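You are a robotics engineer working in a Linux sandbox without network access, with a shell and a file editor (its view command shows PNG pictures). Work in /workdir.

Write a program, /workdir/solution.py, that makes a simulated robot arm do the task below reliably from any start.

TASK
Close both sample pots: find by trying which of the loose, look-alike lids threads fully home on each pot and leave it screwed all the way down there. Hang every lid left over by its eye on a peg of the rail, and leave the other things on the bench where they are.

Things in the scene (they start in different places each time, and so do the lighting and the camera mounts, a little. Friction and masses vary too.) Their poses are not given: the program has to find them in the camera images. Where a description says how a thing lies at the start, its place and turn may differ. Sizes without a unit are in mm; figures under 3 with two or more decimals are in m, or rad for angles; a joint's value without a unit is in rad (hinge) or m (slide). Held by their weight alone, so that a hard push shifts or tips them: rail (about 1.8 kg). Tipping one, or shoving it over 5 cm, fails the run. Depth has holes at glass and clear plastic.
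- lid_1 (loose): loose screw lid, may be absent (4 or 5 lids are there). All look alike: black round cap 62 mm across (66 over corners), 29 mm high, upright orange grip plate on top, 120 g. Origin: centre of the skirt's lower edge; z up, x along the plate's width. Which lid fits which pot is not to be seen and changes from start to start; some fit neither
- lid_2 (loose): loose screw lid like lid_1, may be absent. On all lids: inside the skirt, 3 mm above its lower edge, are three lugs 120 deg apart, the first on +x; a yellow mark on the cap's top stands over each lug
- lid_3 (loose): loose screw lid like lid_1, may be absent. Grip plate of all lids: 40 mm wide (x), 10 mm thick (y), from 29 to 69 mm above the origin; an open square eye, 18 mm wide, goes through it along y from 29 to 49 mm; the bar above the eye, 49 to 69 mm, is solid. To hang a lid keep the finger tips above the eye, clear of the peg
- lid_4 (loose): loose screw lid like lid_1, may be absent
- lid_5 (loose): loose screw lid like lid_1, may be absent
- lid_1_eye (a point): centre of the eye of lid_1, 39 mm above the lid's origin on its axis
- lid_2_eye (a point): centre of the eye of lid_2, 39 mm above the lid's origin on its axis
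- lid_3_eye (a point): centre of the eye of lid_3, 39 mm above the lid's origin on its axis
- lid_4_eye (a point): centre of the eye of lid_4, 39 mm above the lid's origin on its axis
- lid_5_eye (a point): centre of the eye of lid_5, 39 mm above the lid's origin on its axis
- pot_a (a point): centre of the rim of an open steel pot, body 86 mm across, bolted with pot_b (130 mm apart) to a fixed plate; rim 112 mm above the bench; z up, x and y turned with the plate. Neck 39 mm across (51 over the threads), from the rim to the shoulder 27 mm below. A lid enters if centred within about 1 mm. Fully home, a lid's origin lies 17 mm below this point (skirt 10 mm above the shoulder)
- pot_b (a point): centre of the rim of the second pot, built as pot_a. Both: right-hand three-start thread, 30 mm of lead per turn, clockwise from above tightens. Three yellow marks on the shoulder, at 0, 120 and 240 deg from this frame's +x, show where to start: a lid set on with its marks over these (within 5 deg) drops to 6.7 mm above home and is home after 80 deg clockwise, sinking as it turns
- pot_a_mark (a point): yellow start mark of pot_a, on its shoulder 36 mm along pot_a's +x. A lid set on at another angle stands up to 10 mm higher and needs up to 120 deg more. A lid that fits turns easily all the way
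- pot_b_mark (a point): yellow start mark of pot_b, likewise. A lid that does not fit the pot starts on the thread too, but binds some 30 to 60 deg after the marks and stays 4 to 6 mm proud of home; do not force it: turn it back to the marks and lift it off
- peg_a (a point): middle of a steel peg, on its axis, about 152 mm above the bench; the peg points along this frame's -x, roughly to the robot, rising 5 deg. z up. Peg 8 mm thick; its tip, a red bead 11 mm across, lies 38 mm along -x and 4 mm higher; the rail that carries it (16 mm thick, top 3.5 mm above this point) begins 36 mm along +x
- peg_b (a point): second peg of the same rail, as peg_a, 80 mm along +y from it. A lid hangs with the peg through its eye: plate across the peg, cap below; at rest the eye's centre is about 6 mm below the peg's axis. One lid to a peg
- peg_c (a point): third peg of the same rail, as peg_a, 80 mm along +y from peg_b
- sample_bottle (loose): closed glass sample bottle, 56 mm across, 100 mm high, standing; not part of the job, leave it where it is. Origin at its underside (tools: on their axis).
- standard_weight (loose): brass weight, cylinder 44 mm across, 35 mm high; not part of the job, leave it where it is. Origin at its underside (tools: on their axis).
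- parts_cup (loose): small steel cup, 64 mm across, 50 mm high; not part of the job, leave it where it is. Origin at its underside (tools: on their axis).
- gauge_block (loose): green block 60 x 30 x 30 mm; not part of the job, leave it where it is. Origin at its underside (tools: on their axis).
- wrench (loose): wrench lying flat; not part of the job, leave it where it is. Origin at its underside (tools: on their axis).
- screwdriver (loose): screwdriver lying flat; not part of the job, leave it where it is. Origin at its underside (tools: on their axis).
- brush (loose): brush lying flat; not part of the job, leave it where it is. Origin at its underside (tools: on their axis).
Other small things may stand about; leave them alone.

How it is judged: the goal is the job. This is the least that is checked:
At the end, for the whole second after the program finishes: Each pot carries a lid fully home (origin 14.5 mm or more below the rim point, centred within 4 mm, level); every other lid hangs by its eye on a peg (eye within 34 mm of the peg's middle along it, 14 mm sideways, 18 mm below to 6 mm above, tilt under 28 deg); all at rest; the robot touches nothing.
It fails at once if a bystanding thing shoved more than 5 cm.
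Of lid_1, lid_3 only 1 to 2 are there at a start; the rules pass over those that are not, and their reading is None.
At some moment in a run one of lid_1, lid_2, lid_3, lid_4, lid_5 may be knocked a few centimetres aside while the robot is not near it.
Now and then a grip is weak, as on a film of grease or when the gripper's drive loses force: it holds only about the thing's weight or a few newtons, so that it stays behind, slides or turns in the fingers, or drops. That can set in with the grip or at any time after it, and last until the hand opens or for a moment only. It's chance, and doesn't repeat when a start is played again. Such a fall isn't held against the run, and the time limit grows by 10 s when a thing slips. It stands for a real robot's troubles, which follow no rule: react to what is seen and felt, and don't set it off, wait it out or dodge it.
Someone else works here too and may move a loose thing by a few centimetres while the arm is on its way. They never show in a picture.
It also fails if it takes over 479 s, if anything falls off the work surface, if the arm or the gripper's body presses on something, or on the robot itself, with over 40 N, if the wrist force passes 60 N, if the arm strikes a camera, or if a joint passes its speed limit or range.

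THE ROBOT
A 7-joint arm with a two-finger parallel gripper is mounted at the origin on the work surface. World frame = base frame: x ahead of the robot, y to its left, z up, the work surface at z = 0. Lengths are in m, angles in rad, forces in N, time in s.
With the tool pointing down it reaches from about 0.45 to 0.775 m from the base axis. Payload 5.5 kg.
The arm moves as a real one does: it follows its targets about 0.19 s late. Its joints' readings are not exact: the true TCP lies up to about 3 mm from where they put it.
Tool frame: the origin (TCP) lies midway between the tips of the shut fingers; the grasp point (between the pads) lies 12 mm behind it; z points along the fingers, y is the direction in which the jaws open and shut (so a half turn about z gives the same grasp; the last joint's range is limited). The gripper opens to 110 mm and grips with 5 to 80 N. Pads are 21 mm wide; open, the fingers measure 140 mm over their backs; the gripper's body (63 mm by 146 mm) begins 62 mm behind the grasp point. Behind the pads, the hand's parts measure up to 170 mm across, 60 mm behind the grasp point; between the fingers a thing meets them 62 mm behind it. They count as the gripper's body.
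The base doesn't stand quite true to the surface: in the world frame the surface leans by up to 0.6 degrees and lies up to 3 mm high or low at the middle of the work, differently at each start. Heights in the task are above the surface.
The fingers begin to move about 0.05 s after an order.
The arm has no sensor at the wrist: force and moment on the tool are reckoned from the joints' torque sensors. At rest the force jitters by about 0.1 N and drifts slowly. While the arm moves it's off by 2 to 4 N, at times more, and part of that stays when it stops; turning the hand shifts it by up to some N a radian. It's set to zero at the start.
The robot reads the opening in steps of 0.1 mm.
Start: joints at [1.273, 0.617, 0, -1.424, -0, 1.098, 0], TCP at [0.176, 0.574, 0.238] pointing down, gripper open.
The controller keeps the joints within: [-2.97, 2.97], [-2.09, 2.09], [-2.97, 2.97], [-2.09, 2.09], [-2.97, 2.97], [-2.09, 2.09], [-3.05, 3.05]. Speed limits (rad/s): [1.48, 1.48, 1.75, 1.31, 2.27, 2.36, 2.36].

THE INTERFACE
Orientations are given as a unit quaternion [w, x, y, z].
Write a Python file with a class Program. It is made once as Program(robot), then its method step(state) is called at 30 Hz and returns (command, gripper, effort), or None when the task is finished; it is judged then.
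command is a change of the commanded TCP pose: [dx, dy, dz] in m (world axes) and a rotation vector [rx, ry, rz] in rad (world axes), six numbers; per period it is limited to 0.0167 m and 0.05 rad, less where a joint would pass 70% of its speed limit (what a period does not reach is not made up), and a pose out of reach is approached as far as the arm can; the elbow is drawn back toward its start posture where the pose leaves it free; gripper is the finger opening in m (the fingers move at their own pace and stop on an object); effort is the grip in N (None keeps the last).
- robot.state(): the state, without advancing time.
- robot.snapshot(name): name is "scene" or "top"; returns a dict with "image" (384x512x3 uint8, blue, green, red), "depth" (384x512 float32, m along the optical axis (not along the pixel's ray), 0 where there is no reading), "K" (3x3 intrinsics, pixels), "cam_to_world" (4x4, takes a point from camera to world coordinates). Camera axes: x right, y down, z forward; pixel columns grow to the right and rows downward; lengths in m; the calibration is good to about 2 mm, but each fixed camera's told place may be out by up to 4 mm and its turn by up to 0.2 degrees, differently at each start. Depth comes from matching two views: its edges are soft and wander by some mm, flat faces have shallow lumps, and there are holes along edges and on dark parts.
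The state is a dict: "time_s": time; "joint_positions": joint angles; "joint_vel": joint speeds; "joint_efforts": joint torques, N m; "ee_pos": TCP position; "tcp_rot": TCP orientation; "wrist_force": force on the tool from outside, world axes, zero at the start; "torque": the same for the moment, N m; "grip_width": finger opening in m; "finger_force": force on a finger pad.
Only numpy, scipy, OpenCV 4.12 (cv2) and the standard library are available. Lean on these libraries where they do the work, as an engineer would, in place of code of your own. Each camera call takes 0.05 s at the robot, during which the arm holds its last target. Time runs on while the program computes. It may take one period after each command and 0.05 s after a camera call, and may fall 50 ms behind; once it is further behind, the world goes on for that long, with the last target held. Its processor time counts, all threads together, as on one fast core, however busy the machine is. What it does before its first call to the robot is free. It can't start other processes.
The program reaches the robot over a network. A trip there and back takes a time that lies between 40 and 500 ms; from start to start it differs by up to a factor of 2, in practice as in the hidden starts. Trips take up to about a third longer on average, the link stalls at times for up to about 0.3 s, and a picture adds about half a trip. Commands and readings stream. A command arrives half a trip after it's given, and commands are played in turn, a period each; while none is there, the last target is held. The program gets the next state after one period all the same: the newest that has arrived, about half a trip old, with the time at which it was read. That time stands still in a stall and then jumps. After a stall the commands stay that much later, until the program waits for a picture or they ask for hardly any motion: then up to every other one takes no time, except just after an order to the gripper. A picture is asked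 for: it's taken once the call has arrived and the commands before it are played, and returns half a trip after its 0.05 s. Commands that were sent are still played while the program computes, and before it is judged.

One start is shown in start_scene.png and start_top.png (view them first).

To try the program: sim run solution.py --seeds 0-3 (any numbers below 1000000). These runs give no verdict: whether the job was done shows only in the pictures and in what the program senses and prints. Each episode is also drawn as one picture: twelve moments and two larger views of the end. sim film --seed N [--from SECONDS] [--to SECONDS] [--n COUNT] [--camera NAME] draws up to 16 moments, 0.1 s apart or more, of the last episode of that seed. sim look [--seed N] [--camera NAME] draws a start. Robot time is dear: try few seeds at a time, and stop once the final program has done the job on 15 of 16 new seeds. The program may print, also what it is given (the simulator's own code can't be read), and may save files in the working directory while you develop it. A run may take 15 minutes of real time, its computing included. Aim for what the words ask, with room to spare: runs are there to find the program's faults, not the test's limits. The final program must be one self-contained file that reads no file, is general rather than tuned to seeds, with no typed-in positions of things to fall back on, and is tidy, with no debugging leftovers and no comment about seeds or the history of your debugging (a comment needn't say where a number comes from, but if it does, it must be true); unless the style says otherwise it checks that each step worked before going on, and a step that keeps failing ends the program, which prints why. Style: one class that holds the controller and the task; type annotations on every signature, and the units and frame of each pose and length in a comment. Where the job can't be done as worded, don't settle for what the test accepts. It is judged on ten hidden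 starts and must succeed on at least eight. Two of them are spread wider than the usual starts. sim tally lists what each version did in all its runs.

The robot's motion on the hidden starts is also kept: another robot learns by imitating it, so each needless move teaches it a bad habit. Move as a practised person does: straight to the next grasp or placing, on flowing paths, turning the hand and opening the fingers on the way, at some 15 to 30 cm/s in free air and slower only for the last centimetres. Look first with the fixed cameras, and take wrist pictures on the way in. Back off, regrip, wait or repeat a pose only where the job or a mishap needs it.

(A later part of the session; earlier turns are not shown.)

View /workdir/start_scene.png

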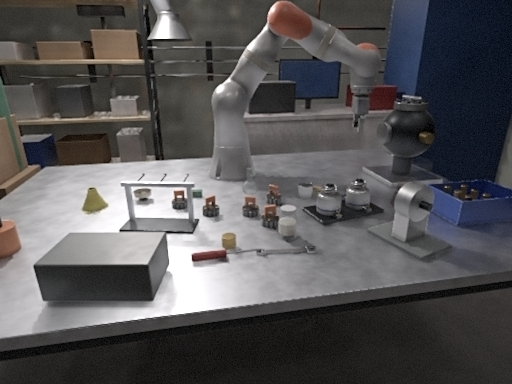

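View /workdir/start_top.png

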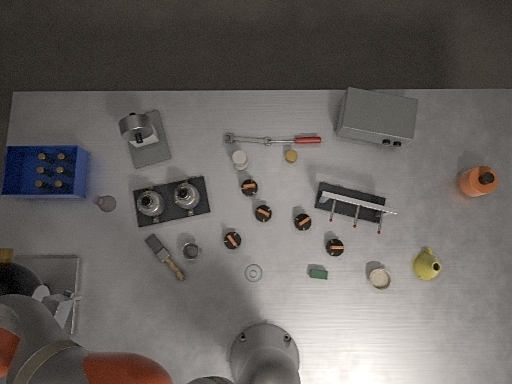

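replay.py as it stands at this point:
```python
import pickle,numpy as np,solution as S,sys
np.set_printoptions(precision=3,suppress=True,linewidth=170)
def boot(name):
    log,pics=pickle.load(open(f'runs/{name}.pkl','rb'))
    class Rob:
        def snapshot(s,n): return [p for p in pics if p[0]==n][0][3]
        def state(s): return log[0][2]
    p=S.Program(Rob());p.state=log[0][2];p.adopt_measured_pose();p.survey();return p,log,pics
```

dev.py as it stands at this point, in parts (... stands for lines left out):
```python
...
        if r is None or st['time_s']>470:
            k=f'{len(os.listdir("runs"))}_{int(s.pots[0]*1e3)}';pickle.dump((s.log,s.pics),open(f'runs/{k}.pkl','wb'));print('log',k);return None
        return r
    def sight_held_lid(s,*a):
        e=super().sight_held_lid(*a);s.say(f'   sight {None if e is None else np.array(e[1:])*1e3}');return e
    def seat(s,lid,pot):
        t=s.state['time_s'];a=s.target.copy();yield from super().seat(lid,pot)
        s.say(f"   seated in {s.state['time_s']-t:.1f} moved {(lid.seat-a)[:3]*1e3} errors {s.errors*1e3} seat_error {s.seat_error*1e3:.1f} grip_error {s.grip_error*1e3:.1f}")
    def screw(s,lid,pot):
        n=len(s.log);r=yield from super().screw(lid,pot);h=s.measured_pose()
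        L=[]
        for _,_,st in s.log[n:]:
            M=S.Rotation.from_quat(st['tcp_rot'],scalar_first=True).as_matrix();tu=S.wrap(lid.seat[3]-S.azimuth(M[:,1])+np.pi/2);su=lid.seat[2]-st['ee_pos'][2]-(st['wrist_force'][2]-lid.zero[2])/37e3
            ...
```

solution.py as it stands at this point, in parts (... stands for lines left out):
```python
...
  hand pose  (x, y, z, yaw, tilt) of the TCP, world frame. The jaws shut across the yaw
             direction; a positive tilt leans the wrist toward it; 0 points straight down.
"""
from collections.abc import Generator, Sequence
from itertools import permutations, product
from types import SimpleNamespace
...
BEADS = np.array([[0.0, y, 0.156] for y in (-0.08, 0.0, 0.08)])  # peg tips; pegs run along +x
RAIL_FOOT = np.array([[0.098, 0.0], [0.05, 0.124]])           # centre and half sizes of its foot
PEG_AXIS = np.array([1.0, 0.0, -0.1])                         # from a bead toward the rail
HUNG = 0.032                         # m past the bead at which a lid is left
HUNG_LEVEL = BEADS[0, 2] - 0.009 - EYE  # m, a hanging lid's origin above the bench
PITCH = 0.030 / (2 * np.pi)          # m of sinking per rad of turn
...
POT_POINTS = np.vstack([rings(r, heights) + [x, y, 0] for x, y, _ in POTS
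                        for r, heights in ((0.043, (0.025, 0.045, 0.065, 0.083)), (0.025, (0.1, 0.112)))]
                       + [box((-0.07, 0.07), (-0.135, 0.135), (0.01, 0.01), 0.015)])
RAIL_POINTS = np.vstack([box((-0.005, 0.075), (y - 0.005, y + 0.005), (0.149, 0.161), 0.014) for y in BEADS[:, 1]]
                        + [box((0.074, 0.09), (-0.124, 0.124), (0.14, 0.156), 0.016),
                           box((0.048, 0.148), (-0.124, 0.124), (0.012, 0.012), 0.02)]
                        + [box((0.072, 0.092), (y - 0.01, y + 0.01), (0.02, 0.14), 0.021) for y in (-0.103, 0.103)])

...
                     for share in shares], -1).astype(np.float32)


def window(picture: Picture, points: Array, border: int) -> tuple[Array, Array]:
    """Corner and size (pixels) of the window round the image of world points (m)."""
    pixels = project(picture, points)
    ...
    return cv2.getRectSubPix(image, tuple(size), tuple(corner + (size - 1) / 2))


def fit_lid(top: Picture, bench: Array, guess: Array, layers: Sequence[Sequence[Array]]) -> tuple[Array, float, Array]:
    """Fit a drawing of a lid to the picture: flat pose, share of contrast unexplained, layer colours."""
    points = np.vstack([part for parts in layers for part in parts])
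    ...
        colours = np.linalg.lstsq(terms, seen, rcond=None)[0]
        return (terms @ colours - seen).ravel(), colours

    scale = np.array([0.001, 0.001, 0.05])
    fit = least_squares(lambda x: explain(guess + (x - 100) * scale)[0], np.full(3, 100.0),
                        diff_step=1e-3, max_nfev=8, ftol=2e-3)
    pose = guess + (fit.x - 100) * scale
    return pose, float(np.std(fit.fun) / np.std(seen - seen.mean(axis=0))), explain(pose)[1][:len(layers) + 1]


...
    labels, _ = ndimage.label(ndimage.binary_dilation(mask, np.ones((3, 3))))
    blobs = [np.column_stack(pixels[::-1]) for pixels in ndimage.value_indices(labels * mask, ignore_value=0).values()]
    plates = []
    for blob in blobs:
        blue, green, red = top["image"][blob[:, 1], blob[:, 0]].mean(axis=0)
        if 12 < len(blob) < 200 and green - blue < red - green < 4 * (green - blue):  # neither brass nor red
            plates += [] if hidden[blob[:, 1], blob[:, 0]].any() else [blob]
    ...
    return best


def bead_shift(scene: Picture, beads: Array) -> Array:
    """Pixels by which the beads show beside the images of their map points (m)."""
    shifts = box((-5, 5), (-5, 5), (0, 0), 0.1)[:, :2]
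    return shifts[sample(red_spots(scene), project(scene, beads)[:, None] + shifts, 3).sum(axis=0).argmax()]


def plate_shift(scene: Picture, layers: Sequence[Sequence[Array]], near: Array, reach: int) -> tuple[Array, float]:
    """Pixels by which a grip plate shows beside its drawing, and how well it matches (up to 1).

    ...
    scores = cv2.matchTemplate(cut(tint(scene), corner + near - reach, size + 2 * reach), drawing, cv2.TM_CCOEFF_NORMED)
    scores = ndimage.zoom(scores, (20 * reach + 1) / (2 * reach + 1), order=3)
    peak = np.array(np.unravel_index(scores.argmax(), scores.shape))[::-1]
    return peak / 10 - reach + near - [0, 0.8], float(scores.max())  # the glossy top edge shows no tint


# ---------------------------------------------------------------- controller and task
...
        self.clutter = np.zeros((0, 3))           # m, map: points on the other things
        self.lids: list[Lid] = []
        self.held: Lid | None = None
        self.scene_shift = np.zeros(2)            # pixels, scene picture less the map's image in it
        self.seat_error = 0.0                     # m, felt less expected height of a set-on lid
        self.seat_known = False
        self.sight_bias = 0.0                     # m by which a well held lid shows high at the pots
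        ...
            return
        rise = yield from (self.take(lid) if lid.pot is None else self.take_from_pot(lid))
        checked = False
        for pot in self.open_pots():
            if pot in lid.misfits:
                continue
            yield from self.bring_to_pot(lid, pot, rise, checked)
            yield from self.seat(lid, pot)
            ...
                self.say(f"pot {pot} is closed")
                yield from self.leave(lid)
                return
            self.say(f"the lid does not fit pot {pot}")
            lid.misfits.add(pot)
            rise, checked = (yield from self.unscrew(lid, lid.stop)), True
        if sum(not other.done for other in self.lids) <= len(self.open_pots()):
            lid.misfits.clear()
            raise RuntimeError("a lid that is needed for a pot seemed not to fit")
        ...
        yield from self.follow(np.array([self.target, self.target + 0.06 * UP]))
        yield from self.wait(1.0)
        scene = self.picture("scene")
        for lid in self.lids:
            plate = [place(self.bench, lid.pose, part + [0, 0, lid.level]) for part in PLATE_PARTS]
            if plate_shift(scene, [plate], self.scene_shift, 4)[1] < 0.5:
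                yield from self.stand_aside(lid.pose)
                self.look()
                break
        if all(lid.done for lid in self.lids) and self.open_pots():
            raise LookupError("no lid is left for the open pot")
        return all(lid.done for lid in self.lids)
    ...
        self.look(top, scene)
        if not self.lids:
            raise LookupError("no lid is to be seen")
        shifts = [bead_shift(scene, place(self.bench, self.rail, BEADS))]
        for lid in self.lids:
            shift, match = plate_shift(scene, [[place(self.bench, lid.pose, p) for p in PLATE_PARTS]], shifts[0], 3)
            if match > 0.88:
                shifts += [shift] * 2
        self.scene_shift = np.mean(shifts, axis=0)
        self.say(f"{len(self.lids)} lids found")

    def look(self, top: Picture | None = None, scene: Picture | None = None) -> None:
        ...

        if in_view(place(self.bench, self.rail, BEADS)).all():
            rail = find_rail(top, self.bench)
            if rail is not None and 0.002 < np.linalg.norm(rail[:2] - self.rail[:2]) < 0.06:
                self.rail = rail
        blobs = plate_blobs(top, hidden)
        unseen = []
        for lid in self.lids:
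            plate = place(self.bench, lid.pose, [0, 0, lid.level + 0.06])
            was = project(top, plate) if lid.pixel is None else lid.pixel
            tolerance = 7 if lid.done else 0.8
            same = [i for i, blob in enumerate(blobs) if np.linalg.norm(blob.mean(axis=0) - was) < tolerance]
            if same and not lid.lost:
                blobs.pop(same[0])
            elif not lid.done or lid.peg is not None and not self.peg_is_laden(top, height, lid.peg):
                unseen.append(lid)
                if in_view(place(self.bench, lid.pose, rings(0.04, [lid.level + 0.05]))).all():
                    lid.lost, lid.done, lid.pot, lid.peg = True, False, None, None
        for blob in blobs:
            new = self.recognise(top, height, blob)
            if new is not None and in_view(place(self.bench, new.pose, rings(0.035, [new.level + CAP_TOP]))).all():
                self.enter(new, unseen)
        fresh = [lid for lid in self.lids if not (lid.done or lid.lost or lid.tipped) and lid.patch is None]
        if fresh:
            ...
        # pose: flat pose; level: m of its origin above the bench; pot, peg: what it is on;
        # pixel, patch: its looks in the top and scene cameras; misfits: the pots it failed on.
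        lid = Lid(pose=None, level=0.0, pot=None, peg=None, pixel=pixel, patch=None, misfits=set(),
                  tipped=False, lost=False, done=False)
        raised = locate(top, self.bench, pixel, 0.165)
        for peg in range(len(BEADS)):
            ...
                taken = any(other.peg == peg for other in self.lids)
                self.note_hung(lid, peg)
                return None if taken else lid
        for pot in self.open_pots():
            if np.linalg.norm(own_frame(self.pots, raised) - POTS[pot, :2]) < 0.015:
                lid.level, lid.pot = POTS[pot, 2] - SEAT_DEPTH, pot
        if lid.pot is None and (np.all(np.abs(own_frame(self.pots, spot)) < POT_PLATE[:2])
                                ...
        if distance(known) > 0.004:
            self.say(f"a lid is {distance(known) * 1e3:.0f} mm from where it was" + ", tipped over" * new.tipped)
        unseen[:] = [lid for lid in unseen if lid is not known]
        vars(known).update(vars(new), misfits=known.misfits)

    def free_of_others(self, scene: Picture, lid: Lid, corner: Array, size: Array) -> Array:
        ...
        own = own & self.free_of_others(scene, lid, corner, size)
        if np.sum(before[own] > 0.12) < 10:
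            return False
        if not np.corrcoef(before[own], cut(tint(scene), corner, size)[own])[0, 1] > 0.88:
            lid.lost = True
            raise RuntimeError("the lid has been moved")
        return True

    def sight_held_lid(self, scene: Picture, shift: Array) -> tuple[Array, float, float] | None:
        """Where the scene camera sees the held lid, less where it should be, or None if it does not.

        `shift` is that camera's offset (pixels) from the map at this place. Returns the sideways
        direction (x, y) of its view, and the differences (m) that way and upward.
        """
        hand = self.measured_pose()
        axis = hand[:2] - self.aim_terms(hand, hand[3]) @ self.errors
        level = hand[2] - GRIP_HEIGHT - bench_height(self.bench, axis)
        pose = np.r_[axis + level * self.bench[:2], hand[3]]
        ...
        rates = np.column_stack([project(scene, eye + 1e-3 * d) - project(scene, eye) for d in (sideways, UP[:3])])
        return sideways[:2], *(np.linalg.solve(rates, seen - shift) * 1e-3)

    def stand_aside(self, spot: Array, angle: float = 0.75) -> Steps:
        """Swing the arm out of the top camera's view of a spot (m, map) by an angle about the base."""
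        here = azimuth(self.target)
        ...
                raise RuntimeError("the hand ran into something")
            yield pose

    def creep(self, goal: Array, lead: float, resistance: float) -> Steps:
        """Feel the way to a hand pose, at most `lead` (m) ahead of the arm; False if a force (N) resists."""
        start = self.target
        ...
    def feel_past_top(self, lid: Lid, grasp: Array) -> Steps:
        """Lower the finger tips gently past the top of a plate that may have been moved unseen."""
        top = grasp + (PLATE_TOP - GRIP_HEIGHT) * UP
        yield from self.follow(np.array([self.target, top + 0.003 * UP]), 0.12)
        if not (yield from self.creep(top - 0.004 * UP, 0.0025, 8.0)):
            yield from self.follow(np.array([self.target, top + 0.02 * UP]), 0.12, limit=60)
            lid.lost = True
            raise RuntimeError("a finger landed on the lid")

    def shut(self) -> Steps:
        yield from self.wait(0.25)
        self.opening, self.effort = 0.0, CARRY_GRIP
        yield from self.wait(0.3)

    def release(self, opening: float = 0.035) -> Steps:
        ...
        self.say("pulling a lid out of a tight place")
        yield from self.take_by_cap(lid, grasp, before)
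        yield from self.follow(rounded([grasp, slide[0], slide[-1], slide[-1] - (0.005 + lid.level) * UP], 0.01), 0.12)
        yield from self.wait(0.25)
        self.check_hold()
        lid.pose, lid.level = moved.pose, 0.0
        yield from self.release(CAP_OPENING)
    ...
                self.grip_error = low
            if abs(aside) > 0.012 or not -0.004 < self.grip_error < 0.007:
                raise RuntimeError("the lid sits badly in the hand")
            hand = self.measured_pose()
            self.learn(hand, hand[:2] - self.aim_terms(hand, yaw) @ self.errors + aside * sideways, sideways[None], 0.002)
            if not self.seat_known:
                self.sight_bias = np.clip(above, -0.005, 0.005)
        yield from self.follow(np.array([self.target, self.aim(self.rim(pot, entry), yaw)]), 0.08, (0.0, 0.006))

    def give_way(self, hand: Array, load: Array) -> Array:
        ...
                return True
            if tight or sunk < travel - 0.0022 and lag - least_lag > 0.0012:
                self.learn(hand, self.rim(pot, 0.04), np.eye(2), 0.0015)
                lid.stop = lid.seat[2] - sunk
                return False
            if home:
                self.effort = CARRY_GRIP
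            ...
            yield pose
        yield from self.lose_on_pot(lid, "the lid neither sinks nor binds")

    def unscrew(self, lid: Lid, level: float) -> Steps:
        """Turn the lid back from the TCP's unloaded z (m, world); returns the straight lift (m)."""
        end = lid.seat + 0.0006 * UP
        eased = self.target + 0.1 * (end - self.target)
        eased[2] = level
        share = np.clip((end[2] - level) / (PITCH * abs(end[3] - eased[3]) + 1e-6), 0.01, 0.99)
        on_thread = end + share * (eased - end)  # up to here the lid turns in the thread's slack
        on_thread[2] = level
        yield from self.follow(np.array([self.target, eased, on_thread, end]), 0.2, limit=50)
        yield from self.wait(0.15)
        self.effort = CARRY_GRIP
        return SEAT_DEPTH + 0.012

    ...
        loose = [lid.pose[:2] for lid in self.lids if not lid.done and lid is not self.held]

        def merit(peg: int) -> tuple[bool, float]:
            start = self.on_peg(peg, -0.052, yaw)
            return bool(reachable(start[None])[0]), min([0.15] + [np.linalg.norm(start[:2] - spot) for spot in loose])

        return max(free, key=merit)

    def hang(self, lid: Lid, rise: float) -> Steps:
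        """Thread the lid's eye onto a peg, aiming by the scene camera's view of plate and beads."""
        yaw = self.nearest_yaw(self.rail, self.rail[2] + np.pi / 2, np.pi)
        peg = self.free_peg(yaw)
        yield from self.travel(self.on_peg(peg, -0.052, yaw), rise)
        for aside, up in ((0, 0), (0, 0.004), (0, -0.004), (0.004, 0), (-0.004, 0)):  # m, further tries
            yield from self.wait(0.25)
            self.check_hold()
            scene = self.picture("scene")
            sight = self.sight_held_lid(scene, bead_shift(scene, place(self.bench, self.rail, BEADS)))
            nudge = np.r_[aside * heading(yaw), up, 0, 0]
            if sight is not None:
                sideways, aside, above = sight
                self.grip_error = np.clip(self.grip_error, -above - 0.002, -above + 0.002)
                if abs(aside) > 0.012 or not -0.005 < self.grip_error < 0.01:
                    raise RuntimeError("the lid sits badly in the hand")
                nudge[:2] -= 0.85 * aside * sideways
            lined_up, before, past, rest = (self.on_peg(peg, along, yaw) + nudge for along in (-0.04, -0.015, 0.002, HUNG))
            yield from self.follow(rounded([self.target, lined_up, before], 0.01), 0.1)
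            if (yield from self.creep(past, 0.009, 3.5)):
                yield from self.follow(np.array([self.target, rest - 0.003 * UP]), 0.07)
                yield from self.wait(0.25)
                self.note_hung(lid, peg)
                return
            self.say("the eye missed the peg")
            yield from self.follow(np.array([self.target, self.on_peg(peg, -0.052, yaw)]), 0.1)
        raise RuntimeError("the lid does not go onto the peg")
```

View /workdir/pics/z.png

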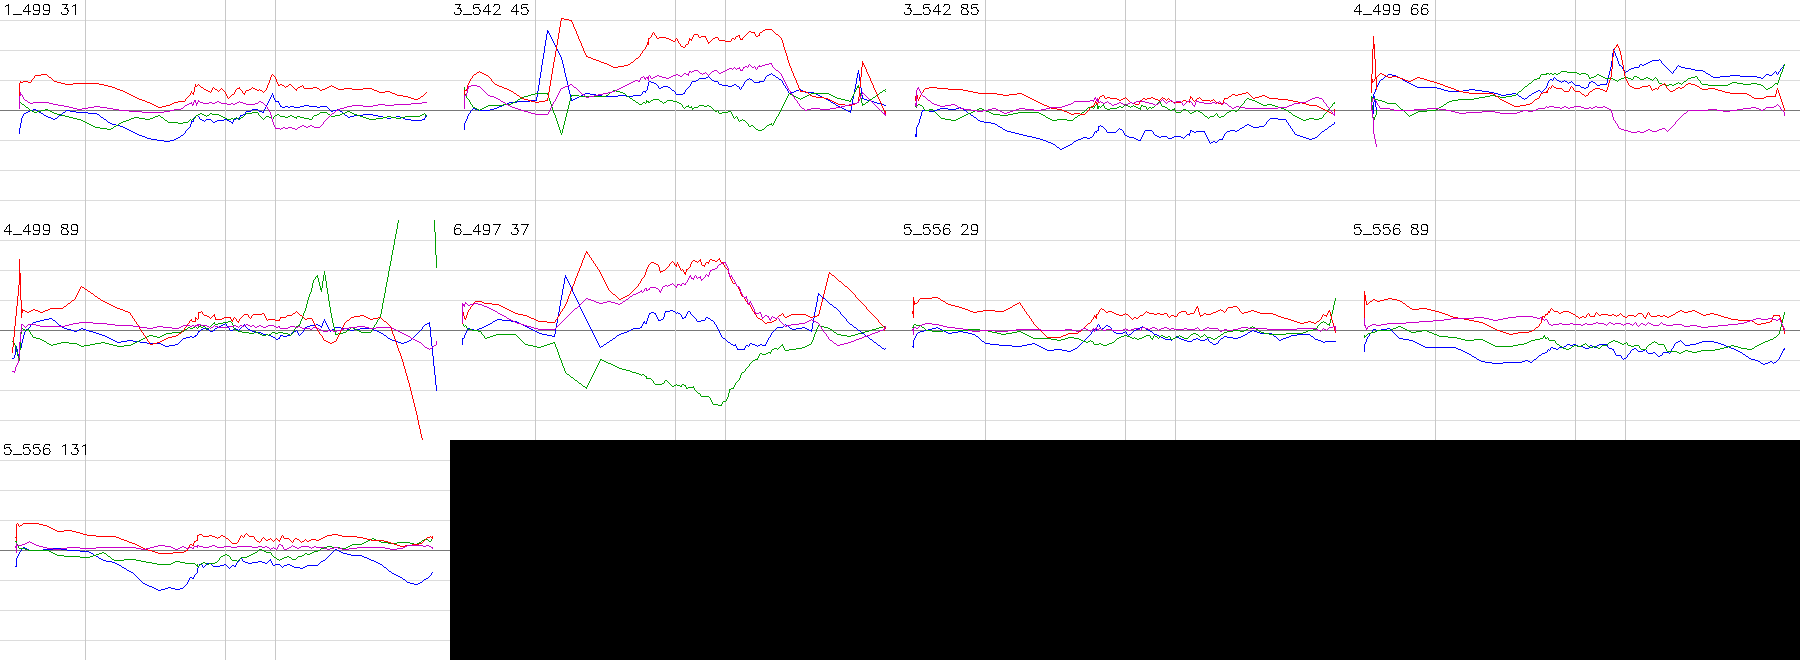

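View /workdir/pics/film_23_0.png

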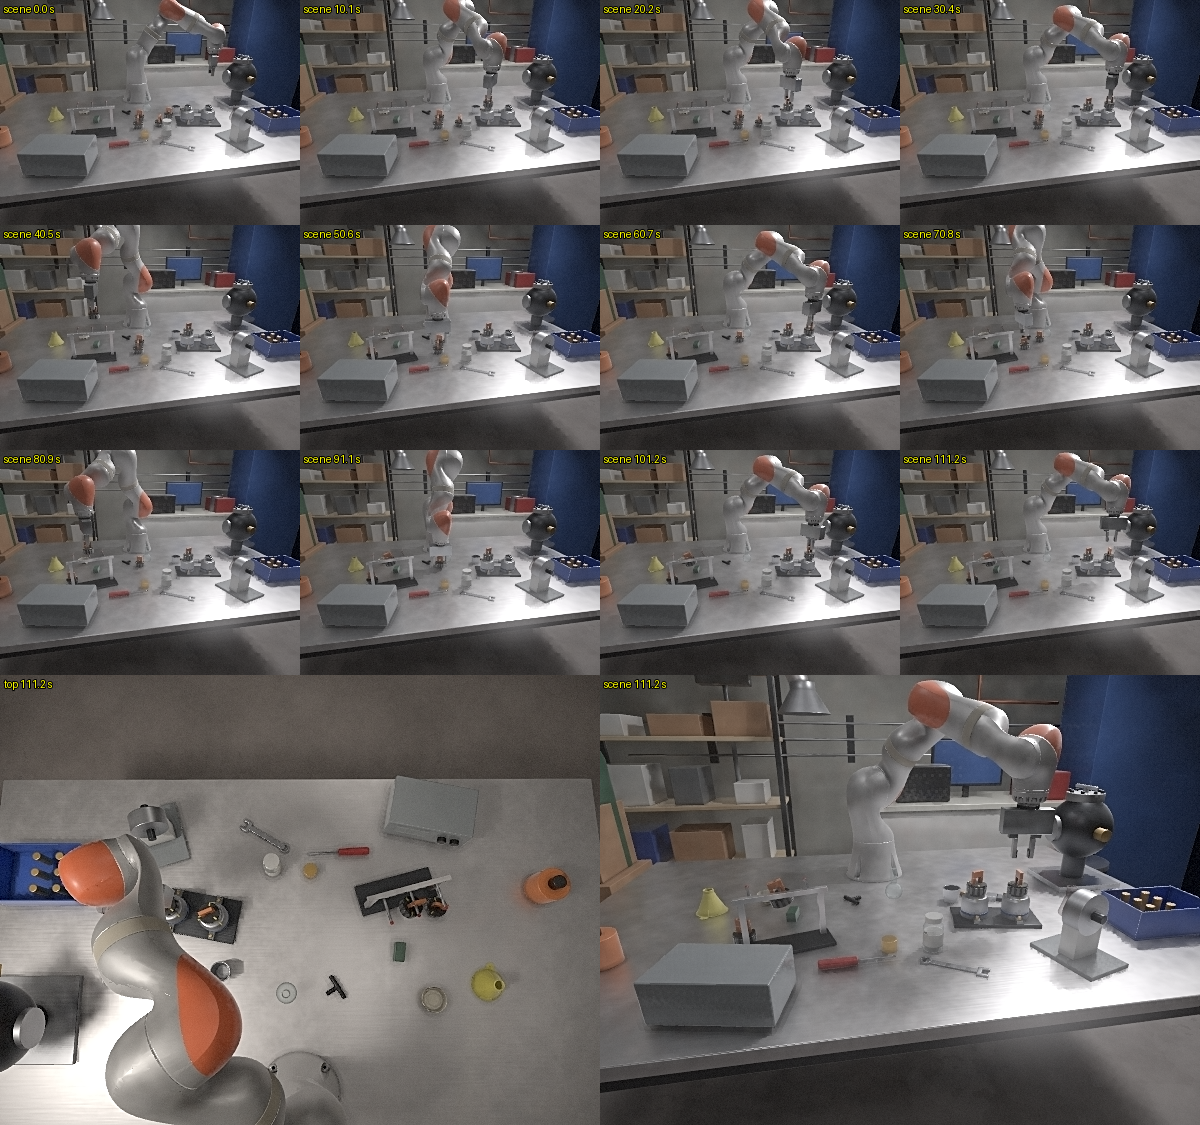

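```bash
cd /workdir; cat > ed.py <<'E'
class Ed:
    def __init__(e,f='solution.py'): e.f=f;e.s=open(f).read()
    def rep(e,a,b):
        assert e.s.count(a)==1,(e.s.count(a),a)
        e.s=e.s.replace(a,b)
    def between(e,a,b,new):
        i=e.s.index(a);j=e.s.index(b,i) if b else len(e.s);e.s=e.s[:i]+new+e.s[j:]
    def save(e): open(e.f,'w').write(e.s)
E
python3 - <<'E'
from ed import Ed
e=Ed();rep,between=e.rep,e.between
rep("from collections.abc import Generator","from collections.abc import Callable, Generator")
between("def draw(","def window(",'''def coverage(picture: Picture, parts: Sequence[Array], corner: Array, size: Array) -> Array:
    """Which half-pixels of a window (pixels) are covered by convex parts (world points, m)."""
    grid = np.stack(np.meshgrid(*[(np.arange(2 * n) - 0.5) / 2 + c for c, n in zip(corner, size)]), -1)
    covered = np.zeros(grid.shape[:2], np.float32)
    for part in parts:
        outline = project(picture, part)
        outline = outline[cv2.convexHull(outline.astype(np.float32), returnPoints=False)[:, 0]]
        normals = (np.roll(outline, -1, 0) - outline)[:, ::-1] * [1, -1]
        normals /= np.linalg.norm(normals, axis=1, keepdims=True) + 1e-9
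        outside = (grid @ normals.T - (outline * normals).sum(1)).max(-1)
        covered = np.maximum(covered, np.clip(0.5 - 2 * outside, 0, 1), dtype=np.float32)
    return covered


def overlay(coverages: Sequence[Array], blur: float) -> Array:
    """Share of each pixel taken by the background and by each coverage, laid on back to front."""
    shares = [np.ones_like(coverages[0])]
    for covered in coverages:
        shares = [share * (1 - covered) for share in shares] + [covered]
    return np.stack([cv2.resize(cv2.GaussianBlur(share, (0, 0), 2 * blur), None, fx=0.5, fy=0.5,
                                interpolation=cv2.INTER_AREA) for share in shares], -1)


def draw(picture: Picture, layers: Sequence[Sequence[Array]], corner: Array, size: Array, blur: float) -> Array:
    """The overlay of layers of convex parts (world points, m) in a window; blur in pixels."""
    return overlay([coverage(picture, parts, corner, size) for parts in layers], blur)


''')
between("def bead_shift(","def plate_shift(",'''def bead_shift(scene: Picture, bench: Array, rail: Array) -> Array:
    """Pixels by which the beads show in the scene camera beside their places on the map."""
    centres = []
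    for bead, peg in zip(BEAD_PARTS, PEG_PARTS):  # the peg hides part of its bead
        layers = [[place(bench, rail, bead)], [place(bench, rail, peg)]]
        corner, size = window(scene, layers[0][0], 2)
        centres.append(corner + ndimage.center_of_mass(draw(scene, layers, corner, size, 0.25)[..., 1])[::-1])
    shifts = box((-5, 5), (-5, 5), (0, 0), 0.1)[:, :2]
    redness = sample(red_spots(scene), np.array(centres)[:, None] + shifts, 3)
    return shifts[np.sqrt(np.maximum(redness, 0)).sum(axis=0).argmax()]


''')
rep('''    return peak / 10 - reach + near - [0, 0.8], float(scores.max())  # the glossy top edge shows no tint
''','''    return peak / 10 - reach + near, float(scores.max())


def held_lid_shift(scene: Picture, backdrop: Picture, bench: Array, pose: Array, level: float, near: Array,
                   in_front: Sequence[Array]) -> Array | None:
    """Pixels by which a lid in the fingers shows beside its flat pose, `level` (m) above the bench.

    Lid and fingers are drawn over the empty backdrop and shifted, from about `near` (pixels),
    until they match the picture. Pixels on the parts `in_front` (map points, m) are left out.
    """
    side = np.sign(own_frame(pose, scene["cam_to_world"][:3, 3])[1])
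    far_finger, near_finger = (box((-0.0105, 0.0105), sorted((s * 0.005, s * 0.018)), (GRIP_HEIGHT, 0.11))
                               for s in (-side, side))
    faces = [part[part[:, 1] * side > 0] for part in PLATE_PARTS]
    layers = [[place(bench, pose, part + [0, 0, level]) for part in parts]
              for parts in ([far_finger], [CAP], [CAP[CAP[:, 2] > 0]], PLATE_PARTS, faces, [near_finger])]
    rough, match = plate_shift(scene, [layers[3], layers[5]], near, 5)
    if match < 0.55:
        return None
    corner, size = window(scene, np.vstack(layers[1] + layers[3]), 3)
    coverages = [coverage(scene, parts, corner, size) for parts in layers]
    base = np.round(rough).astype(int)
    free = draw(scene, [in_front], corner + base - near, size, 0.5)[..., 0] > 0.85
    channels = np.array([[1 / 3, 1 / 3, 1 / 3], [0, -2, 2], [-1, 1, 0]]).T  # brightness and two colour differences
    seen, behind = (cut(picture["image"], corner + base, size)[free] @ channels for picture in (scene, backdrop))

    def misfit(shifts: Array) -> Array:
        lid, fingers = shifts[:2], shifts[2:]
        moved = [cv2.warpAffine(covered, np.c_[np.eye(2), 2 * (shift - base)], covered.shape[::-1],
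                                borderMode=cv2.BORDER_REPLICATE)
                 for covered, shift in zip(coverages, (fingers, lid, lid, lid, lid, fingers))]
        sharp = overlay(moved, 0.25)
        soft = cv2.GaussianBlur(sharp, (0, 0), 0.9)  # colour is resolved less finely than brightness
        errors = [10 * (lid - fingers)]
        for channel, shares in enumerate((sharp[free], soft[free], soft[free])):
            terms = np.c_[shares, shares[:, 0] * behind[:, channel] / 50]
            errors.append(terms @ np.linalg.lstsq(terms, seen[:, channel], rcond=1e-3)[0] - seen[:, channel])
        return np.concatenate(errors)

    fits = [refine(misfit, np.tile(start, 2), np.ones(4)) for start in (rough, near)]
    return min(fits, key=lambda fit: fit[1] @ fit[1])[0][:2]
''')
rep('''def fit_lid(''','''def refine(misfit: Callable[[Array], Array], guess: Array, scale: Array) -> tuple[Array, Array]:
    """Least squares from a guess, probing a tenth of `scale` at a time: the best values, their misfit."""
    def slopes(values: Array) -> Array:
        here = misfit(values)
        return np.column_stack([(misfit(values + probe) - here) / probe.sum() for probe in np.diag(scale / 10)])

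    fit = least_squares(misfit, guess, slopes, x_scale=scale, max_nfev=8, ftol=2e-3)
    return fit.x, fit.fun


def fit_lid(''')
between("    scale = np.array([0.001, 0.001, 0.05])","    return pose, float(np.std",'''    pose, errors = refine(lambda pose: explain(pose)[0], guess, np.array([0.001, 0.001, 0.05]))
''')
rep("np.std(fit.fun)","np.std(errors)")
rep('''RAIL_POINTS = ''','''BEAD_PARTS = [bead + np.vstack([rings(np.sqrt(0.0055**2 - z**2), [z], 8) for z in (-0.005, -0.002, 0.002, 0.005)])
              for bead in BEADS]
PEG_PARTS = [bead + np.vstack([rings(0.004, [0], 8)[:, ::-1] + along * PEG_AXIS for along in (0.004, 0.074)])
             for bead in BEADS]
BAR = box((0.074, 0.09), (-0.124, 0.124), (0.14, 0.156), 0.016)
RAIL_POINTS = ''')
rep("+ [box((0.074, 0.09), (-0.124, 0.124), (0.14, 0.156), 0.016),\n                           box(","+ [BAR, box(")
rep('''        self.scene_shift = np.zeros(2)            # pixels, scene picture less the map's image in it
''','''        self.backdrop: Picture = {}               # the scene picture from before anything was moved
        self.pot_shift, self.rail_shift = np.zeros(2), np.zeros(2)  # pixels, scene picture less map there
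''')
between("        shifts = [bead_shift(",'        self.say(f"{len','''        self.backdrop, self.rail_shift = scene, bead_shift(scene, self.bench, self.rail)
        shifts = [self.rail_shift]
        for lid in self.lids:
            shift, match = plate_shift(scene, [[place(self.bench, lid.pose, p) for p in PLATE_PARTS]], shifts[0], 3)
            if match > 0.88:
                shifts += [shift] * 2
        self.pot_shift = np.mean(shifts, axis=0)
''')
between("        for lid in self.lids:\n            plate = [place(","        if all(lid.done for lid in self.lids) and",'''        plates = ndimage.binary_dilation(orange(scene), iterations=2)
        for lid in self.lids:
            bar = project(scene, place(self.bench, lid.pose, box((-0.012, 0.012), (0, 0), (0.055, 0.063), 0.004) + [0, 0, lid.level]))
            if sample(plates, bar + (self.pot_shift if lid.peg is None else self.rail_shift), 0).mean() < 0.6:
                yield from self.stand_aside(lid.pose)
                self.look()
                break
''')
rep('''            if rail is not None and 0.002 < np.linalg.norm(rail[:2] - self.rail[:2]) < 0.06:
                self.rail = rail
''','''            if rail is not None and 0.0015 < np.abs(place(self.bench, rail, BEADS) - place(self.bench, self.rail, BEADS)).max() < 0.07:
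                self.say("the rail has shifted")
                self.rail = rail
''')
between("        unseen = []\n","        for blob in blobs:\n            new",'''        unseen = []
        for lid in self.lids:
            if lid is self.held or lid.done and lid.peg is None:
                continue
            visible = in_view(place(self.bench, lid.pose, rings(0.04, [lid.level + 0.05]))).all()
            if lid.done and (not visible or self.peg_is_laden(top, height, lid.peg)):
                continue
            same = [i for i, blob in enumerate(blobs)
                    if lid.pixel is not None and np.linalg.norm(blob.mean(axis=0) - lid.pixel) < 0.8]
            if same and not lid.lost:
                blobs.pop(same[0])
                continue
            unseen.append(lid)
            if visible:
                lid.lost, lid.done, lid.pot, lid.peg = True, False, None, None
''')
rep('''        for pot in self.open_pots():
            if np.linalg.norm(own_frame(self.pots, raised) - POTS[pot, :2]) < 0.015:
''','''        for pot in range(len(POTS)):
            if np.linalg.norm(own_frame(self.pots, raised) - POTS[pot, :2]) < 0.02:
                if pot not in self.open_pots():
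                    return None
''')
rep("tipped=False, lost=False, done=False)","tipped=False, lost=False, done=False, doubted=False)")
rep("misfits=known.misfits)","misfits=known.misfits, doubted=known.doubted)")
rep('''        if not np.corrcoef(before[own], cut(tint(scene), corner, size)[own])[0, 1] > 0.88:
''','''        now = tint(scene)
        likeness = [np.corrcoef(before[own], cut(now, corner + shift, size)[own])[0, 1]
                    for shift in ((0, 0), (0, 3), (0, -3), (3, 0), (-3, 0))]
        if not likeness[0] > max(0.85, *likeness[1:]):
''')
between("    def sight_held_lid(","    def stand_aside(",'''    def sight_held_lid(self, lid: Lid, shift: Array, in_front: Sequence[Array]) -> Steps:
        """Take a scene picture: where the held lid is, less where it should be, or None if it does not show.

        `shift` is that camera's offset (pixels) from the map at this place. Returns the sideways
        direction (x, y) of its view, and the differences (m) that way and upward.
        """
        yield from self.wait(0.25)
        scene = self.picture("scene")
        self.check_hold()
        hand = self.measured_pose()
        axis = hand[:2] - self.aim_terms(hand, hand[3]) @ self.errors
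        level = hand[2] - GRIP_HEIGHT - self.grip_error - bench_height(self.bench, axis)
        pose = np.r_[axis + level * self.bench[:2], hand[3]]
        seen = held_lid_shift(scene, self.backdrop, self.bench, pose, level, shift, in_front)
        if seen is None:
            self.doubt(lid, "the lid does not show in the hand as it should")
            return None
        eye = place(self.bench, pose, [0, 0, level + EYE])
        sideways = np.r_[heading(azimuth(eye - scene["cam_to_world"][:3, 3]) - np.pi / 2), 0]
        rates = np.column_stack([project(scene, eye + 1e-3 * d) - project(scene, eye) for d in (sideways, UP[:3])])
        aside, above = np.linalg.solve(rates, seen - shift) * 1e-3
        if abs(aside) > 0.012 or abs(above - self.grip_error) > 0.009:
            self.grip_error -= above
            self.doubt(lid, "the lid sits badly in the hand")
            self.grip_error += above
        return sideways[:2], aside, above

    def doubt(self, lid: Lid, reason: str) -> None:
        """Fail the step on a doubtful sign, once for each lid; after that its feel has to decide."""
        if not lid.doubted:
            lid.doubted = True
            raise RuntimeError(reason)

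''')
between("        yield from self.wait(0.25)\n        self.check_hold()\n        sight = self.sight_held_lid(self.picture","            hand = self.measured_pose()\n            self.learn(hand, hand",'''        sight = yield from self.sight_held_lid(lid, self.pot_shift, [])
        if sight is not None:
            sideways, aside, above = sight
            if not self.seat_known:
                self.sight_bias = above
            elif abs(above - self.sight_bias) > 0.0022:
                self.grip_error -= above - self.sight_bias
''')
rep('''            if not self.seat_known:
                self.sight_bias = np.clip(above, -0.005, 0.005)
''','')
between("    def creep(","    def plan(",'''    def creep(self, goal: Array, lead: float, resisted: Callable[[], bool], patience: float) -> Steps:
        """Feel the way to a hand pose, at most `lead` (m) ahead of the arm.

        Returns None on arrival, or how far (m) the arm got if it was resisted for `patience` (s).
        """
        start = self.target
        length = np.linalg.norm(goal - start)
        direction, sent, struck = (goal - start) / length, 0.0, 0.0
        for _ in range(round(10 / DT)):
            self.check_hold()
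            reached = (self.measured_pose() - start)[:3] @ direction[:3]
            struck = struck + DT if resisted() and reached > 0 else max(0.0, struck - 2 * DT)
            if struck > patience:
                break
            if reached > length:
                return None
            sent = max(sent, min(sent + 0.028 * DT, reached + lead))
            yield start + sent * direction
        return reached

    def wrist_gives(self) -> bool:
        """Whether the hand is pushed askew: this shows a light sideways push better than the force does."""
        error = Rotation.from_quat(self.state["tcp_rot"], scalar_first=True) * self.target_turn.inv()
        return bool(np.linalg.norm(error.as_rotvec()[:2]) > 0.00029)

''')
rep("        if not (yield from self.creep(top - 0.004 * UP, 0.0025, 8.0)):","        zero = self.wrench()[2]\n        if (yield from self.creep(top - 0.003 * UP, 0.002, lambda: self.wrench()[2] - zero > 10, 0.05)) is not None:")
rep("top + 0.003 * UP]), 0.12)","top + 0.003 * UP]), 0.12, (0.0, 0.005))")
rep('''                lid.stop = lid.seat[2] - sunk
''','''                lid.sunk, lid.slipped = sunk, least_lag < -0.0009
''')
rep('''            self.say(f"the lid does not fit pot {pot}")
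            lid.misfits.add(pot)
            rise, checked = (yield from self.unscrew(lid, lid.stop)), True
''','''            if lid.slipped:
                yield from self.regrip(lid)
            rise, checked = (yield from self.unscrew(lid, lid.seat[2] - lid.sunk)), not lid.slipped
            if lid.sunk < 0.0005:
                self.doubt(lid, "the lid did not start on the thread")
            self.say(f"the lid does not fit pot {pot}")
            lid.misfits.add(pot)
''')
rep('''    def unscrew(''','''    def regrip(self, lid: Lid) -> Steps:
        """The fingers have slid down the plate of a bound lid: take it again at the right height."""
        self.say("the grip slipped, taking the lid again")
        self.opening, lid.sunk = 0.025, 0.0018
        yield from self.wait(0.15)
        higher = np.r_[self.target[:2], lid.seat[2] - lid.sunk, min(self.target[3] + 0.5, lid.seat[3]), 0]
        yield from self.follow(np.array([self.target, higher]), 0.1, limit=50)
        yield from self.shut()

    def unscrew(''')
rep('''        end = lid.seat + 0.0006 * UP
''','''        self.effort, end = CARRY_GRIP, lid.seat + 0.0006 * UP
''')
rep('''        yield from self.wait(0.15)
        self.effort = CARRY_GRIP
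        return SEAT''','''        yield from self.wait(0.15)
        return SEAT''')
between("    def hang(",None,'''    def hang(self, lid: Lid, rise: float) -> Steps:
        """Thread the lid's eye onto a peg. The rail gives way easily, so a push on it ends the try."""
        trim = np.zeros(2)  # m along the plate and upward, after a miss
        for retry in ((0.004, 0), (-0.004, 0), (0, 0.004), (0, 0)):
            yaw = self.nearest_yaw(self.rail, self.rail[2] + np.pi / 2, np.pi)
            peg = self.free_peg(yaw)
            yield from self.travel(self.on_peg(peg, STAND_OFF, yaw), rise)
            in_front = [place(self.bench, self.rail, part) for part in (*BEAD_PARTS, *PEG_PARTS, BAR)]
            sight = yield from self.sight_held_lid(lid, self.rail_shift, in_front)
            nudge = np.r_[trim[0] * heading(yaw), trim[1], 0, 0]
            if sight is not None:
                sideways, aside, above = sight
                nudge[:3] -= [*(0.8 * aside * sideways), above - np.clip(0.35 * above, -0.0012, 0.0012)]
            if self.grip_error < -0.005:
                self.doubt(lid, "the finger tips cover the eye")
            lined_up, past, rest = (self.on_peg(peg, along, yaw) + nudge for along in (-0.046, 0.002, HUNG))
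            yield from self.follow(np.array([self.target, lined_up]), 0.04)
            reached = yield from self.creep(past, 0.013, self.wrist_gives, 0.25)
            if reached is None:
                yield from self.follow(np.array([self.target, rest - 0.0015 * UP]), 0.07)
                yield from self.wait(0.3)
                self.note_hung(lid, peg)
                return
            self.say("the eye missed the peg")
            trim, rise = np.array((0, -0.004) if reached < 0.028 else retry), 0.0  # early on, only the cap can strike
            yield from self.follow(np.array([self.target, self.on_peg(peg, STAND_OFF, yaw) + nudge]), 0.1)
            yield from self.stand_aside(self.rail, 0.85)
            self.look()
        raise RuntimeError("the lid does not go onto the peg")
''')
rep("self.on_peg(peg, -0.052, yaw)","self.on_peg(peg, STAND_OFF, yaw)")
rep("HUNG = 0.032                         # m past the bead at which a lid is left","STAND_OFF, HUNG = -0.052, 0.032      # m past the bead at which a lid is sighted, and left")
e.save()
d=Ed('dev.py')
d.between("    def sight_held_lid","    def seat(","""    def sight_held_lid(s,*a):
        e=yield from super().sight_held_lid(*a);s.say(f'   sight {None if e is None else np.array(e[1:])*1e3} grip_error {s.grip_error*1e3:.1f}');return e
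    def peg_is_laden(s,top,height,peg):
        b=S.box((0.015, 0.05), (0.012, 0.024), (0, 0), 0.004);pts=np.vstack([b,b*[1,-1,1]])+[0,S.BEADS[peg,1],S.HUNG_LEVEL+S.CAP_TOP]
        h=S.sample(height,S.project(top,S.place(s.bench,s.rail,pts)),0);r=super().peg_is_laden(top,height,peg)
        if (peg,s.state['time_s'])!=getattr(s,'lp',0): s.say(f'   laden {peg} {np.mean(h>.1):.2f} holes {np.mean(h==0):.2f}')
        s.lp=(peg,s.state['time_s']);return r
""")
d.save()
E
cat > t8.py <<'E'
from replay import *
import time
from solution import *
for nm in sys.argv[1:]:
    p,log,pics=boot(nm);print(nm,p.rail_shift,p.pot_shift)
    for n,t,c,x in pics:
        st=[s for _,_,s in log if s['time_s']>t+.15]
        if not st: continue
        st=st[0]
        if n=='top':
            h=relief(x)[1];b=box((0.015, 0.05), (0.012, 0.024), (0, 0), 0.004);o=[]
            for k in range(3):
                hh=sample(h,project(x,place(p.bench,p.rail,np.vstack([b,b*[1,-1,1]])+[0,BEADS[k,1],HUNG_LEVEL+CAP_TOP])),0);o.append(f'{np.mean(hh>.1):.2f}/{np.mean(hh==0):.2f}')
            print('        top',round(t),o)
        if not(n=='scene' and c[2]>.16 and t>1 and st['grip_width']<.013 and not(nm=='6_497' and t>90)): continue
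        d=st['ee_pos']-c[:3];rail=c[1]<0
        cands=[place(p.bench,p.rail,b-.052*PEG_AXIS-[0,0,EYE]) for b in BEADS] if rail else [p.rim(k,.02) for k in (0,1)]
        o=min(cands,key=lambda q:np.linalg.norm(q[:2]-c[:2]))+d;level=c[2]+d[2]-GRIP_HEIGHT-bench_height(p.bench,o);pose=np.r_[o[:2]+level*p.bench[:2],c[3]]
        sh=p.rail_shift if rail else p.pot_shift;t0=time.time()
        r=held_lid_shift(x,p.backdrop,p.bench,pose,level,sh,[place(p.bench,p.rail,q) for q in (*BEAD_PARTS,*PEG_PARTS,BAR)] if rail else [])
        eye=place(p.bench,pose,[0,0,level+EYE]);side=np.r_[heading(azimuth(eye-x['cam_to_world'][:3,3])-np.pi/2),0]
        rates=np.column_stack([project(x,eye+1e-3*d)-project(x,eye) for d in (side,UP[:3])])
        print('  ',round(t),'rail' if rail else 'pot ',None if r is None else np.linalg.solve(rates,r-sh).round(1),round(time.time()-t0,2))
E
python3 t8.py 1_499 3_542 4_499 6_497 5_556
```

```text
   0.0 s  4 lids found
1_499 [-2.1  0.6] [-2.38  1.36]
        top 0 ['0.00/0.00', '0.00/0.00', '0.00/0.00']
   8 pot  [3.7 4.9] 0.07
   28 rail [ 3.  -3.2] 0.06
   0.0 s  4 lids found
3_542 [-0.1 -2.7] [-0.58 -2.1 ]
        top 0 ['0.00/0.04', '0.00/0.01', '0.00/0.01']
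   8 pot  [-2.4 -0.6] 0.06
        top 19 ['0.00/0.14', '0.00/0.03', '0.00/0.01']
   26 pot  [-0.2  0.2] 0.05
   41 rail [-2.2 -3.7] 0.07
        top 45 ['0.20/0.33', '0.16/0.12', '0.12/0.30']
   54 pot  [-0.2  0.8] 0.06
   67 rail [-2.4 -2.6] 0.06
        top 73 ['0.06/0.04', '0.04/0.41', '0.16/0.21']
   81 rail None 0.01
        top 85 ['0.99/0.01', '0.66/0.33', '0.07/0.33']
   97 pot  [ 0.4 -0.2] 0.1
   0.0 s  4 lids found
4_499 [-2.1  0.6] [-2.38  1.36]
        top 0 ['0.00/0.00', '0.00/0.00', '0.00/0.00']
   8 pot  [3.8 4.8] 0.07
   31 rail [3.2 4.4] 0.09
        top 38 ['0.00/0.03', '0.00/0.00', '0.00/0.03']
   46 pot  [4.7 2.9] 0.1
        top 55 ['0.00/0.01', '0.00/0.00', '0.00/0.01']
   63 rail [ 1.1 -1.6] 0.08
        top 67 ['0.71/0.29', '0.00/0.01', '0.00/0.00']
   74 pot  [1.9 4.7] 0.1
   86 rail [-0.5 -0.2] 0.05
        top 89 ['0.96/0.04', '0.69/0.30', '0.00/0.03']
   103 pot  [1.9 4.3] 0.12
   0.0 s  4 lids found
6_497 [1.3 0.4] [0.767 0.533]
        top 0 ['0.00/0.11', '0.00/0.04', '0.00/0.10']
   10 pot  [-6.1 -0.4] 0.1
   33 rail [-0.2 -2.2] 0.1
        top 37 ['0.23/0.19', '0.10/0.20', '0.05/0.10']
        top 43 ['0.05/0.09', '0.11/0.17', '0.06/0.23']
   52 pot  [-2.7 -0. ] 0.1
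        top 61 ['0.11/0.01', '0.14/0.23', '0.09/0.15']
   70 pot  [-0.6  0.2] 0.11
        top 76 ['0.11/0.04', '0.07/0.24', '0.10/0.16']
   84 pot  [0.5 0.1] 0.08
        top 90 ['0.09/0.12', '0.03/0.35', '0.14/0.09']
        top 104 ['0.04/0.39', '0.09/0.21', '0.12/0.10']
        top 118 ['0.06/0.10', '0.00/0.40', '0.06/0.20']
        top 132 ['0.10/0.04', '0.12/0.21', '0.12/0.14']
        top 146 ['0.07/0.17', '0.07/0.29', '0.14/0.12']
        top 160 ['0.06/0.10', '0.04/0.26', '0.07/0.25']
   0.0 s  5 lids found
5_556 [0.7 1.3] [0.929 1.814]
        top 0 ['0.00/0.07', '0.00/0.01', '0.00/0.09']
   8 pot  [-5.7  1.8] 0.11
   26 rail [2.8 1.7] 0.11
        top 29 ['0.50/0.04', '0.97/0.03', '0.71/0.28']
   36 pot  [-2.5  2. ] 0.12
        top 45 ['1.00/0.00', '1.00/0.00', '0.64/0.33']
   51 pot  [0.8 1.6] 0.12
        top 70 ['0.00/0.07', '0.00/0.01', '0.88/0.04']
   77 pot  [-0.2  1.9] 0.09
   86 rail [4.7 0.2] 0.1
        top 90 ['0.74/0.26', '0.00/0.01', '0.78/0.17']
   96 pot  [-0.6  2.3] 0.1
        top 105 ['0.80/0.17', '0.00/0.01', '0.85/0.12']
   116 rail [3.5 0.1] 0.1
        top 121 ['0.90/0.04', '0.00/0.01', '0.84/0.09']
   128 rail [0.3 0.3] 0.12
```

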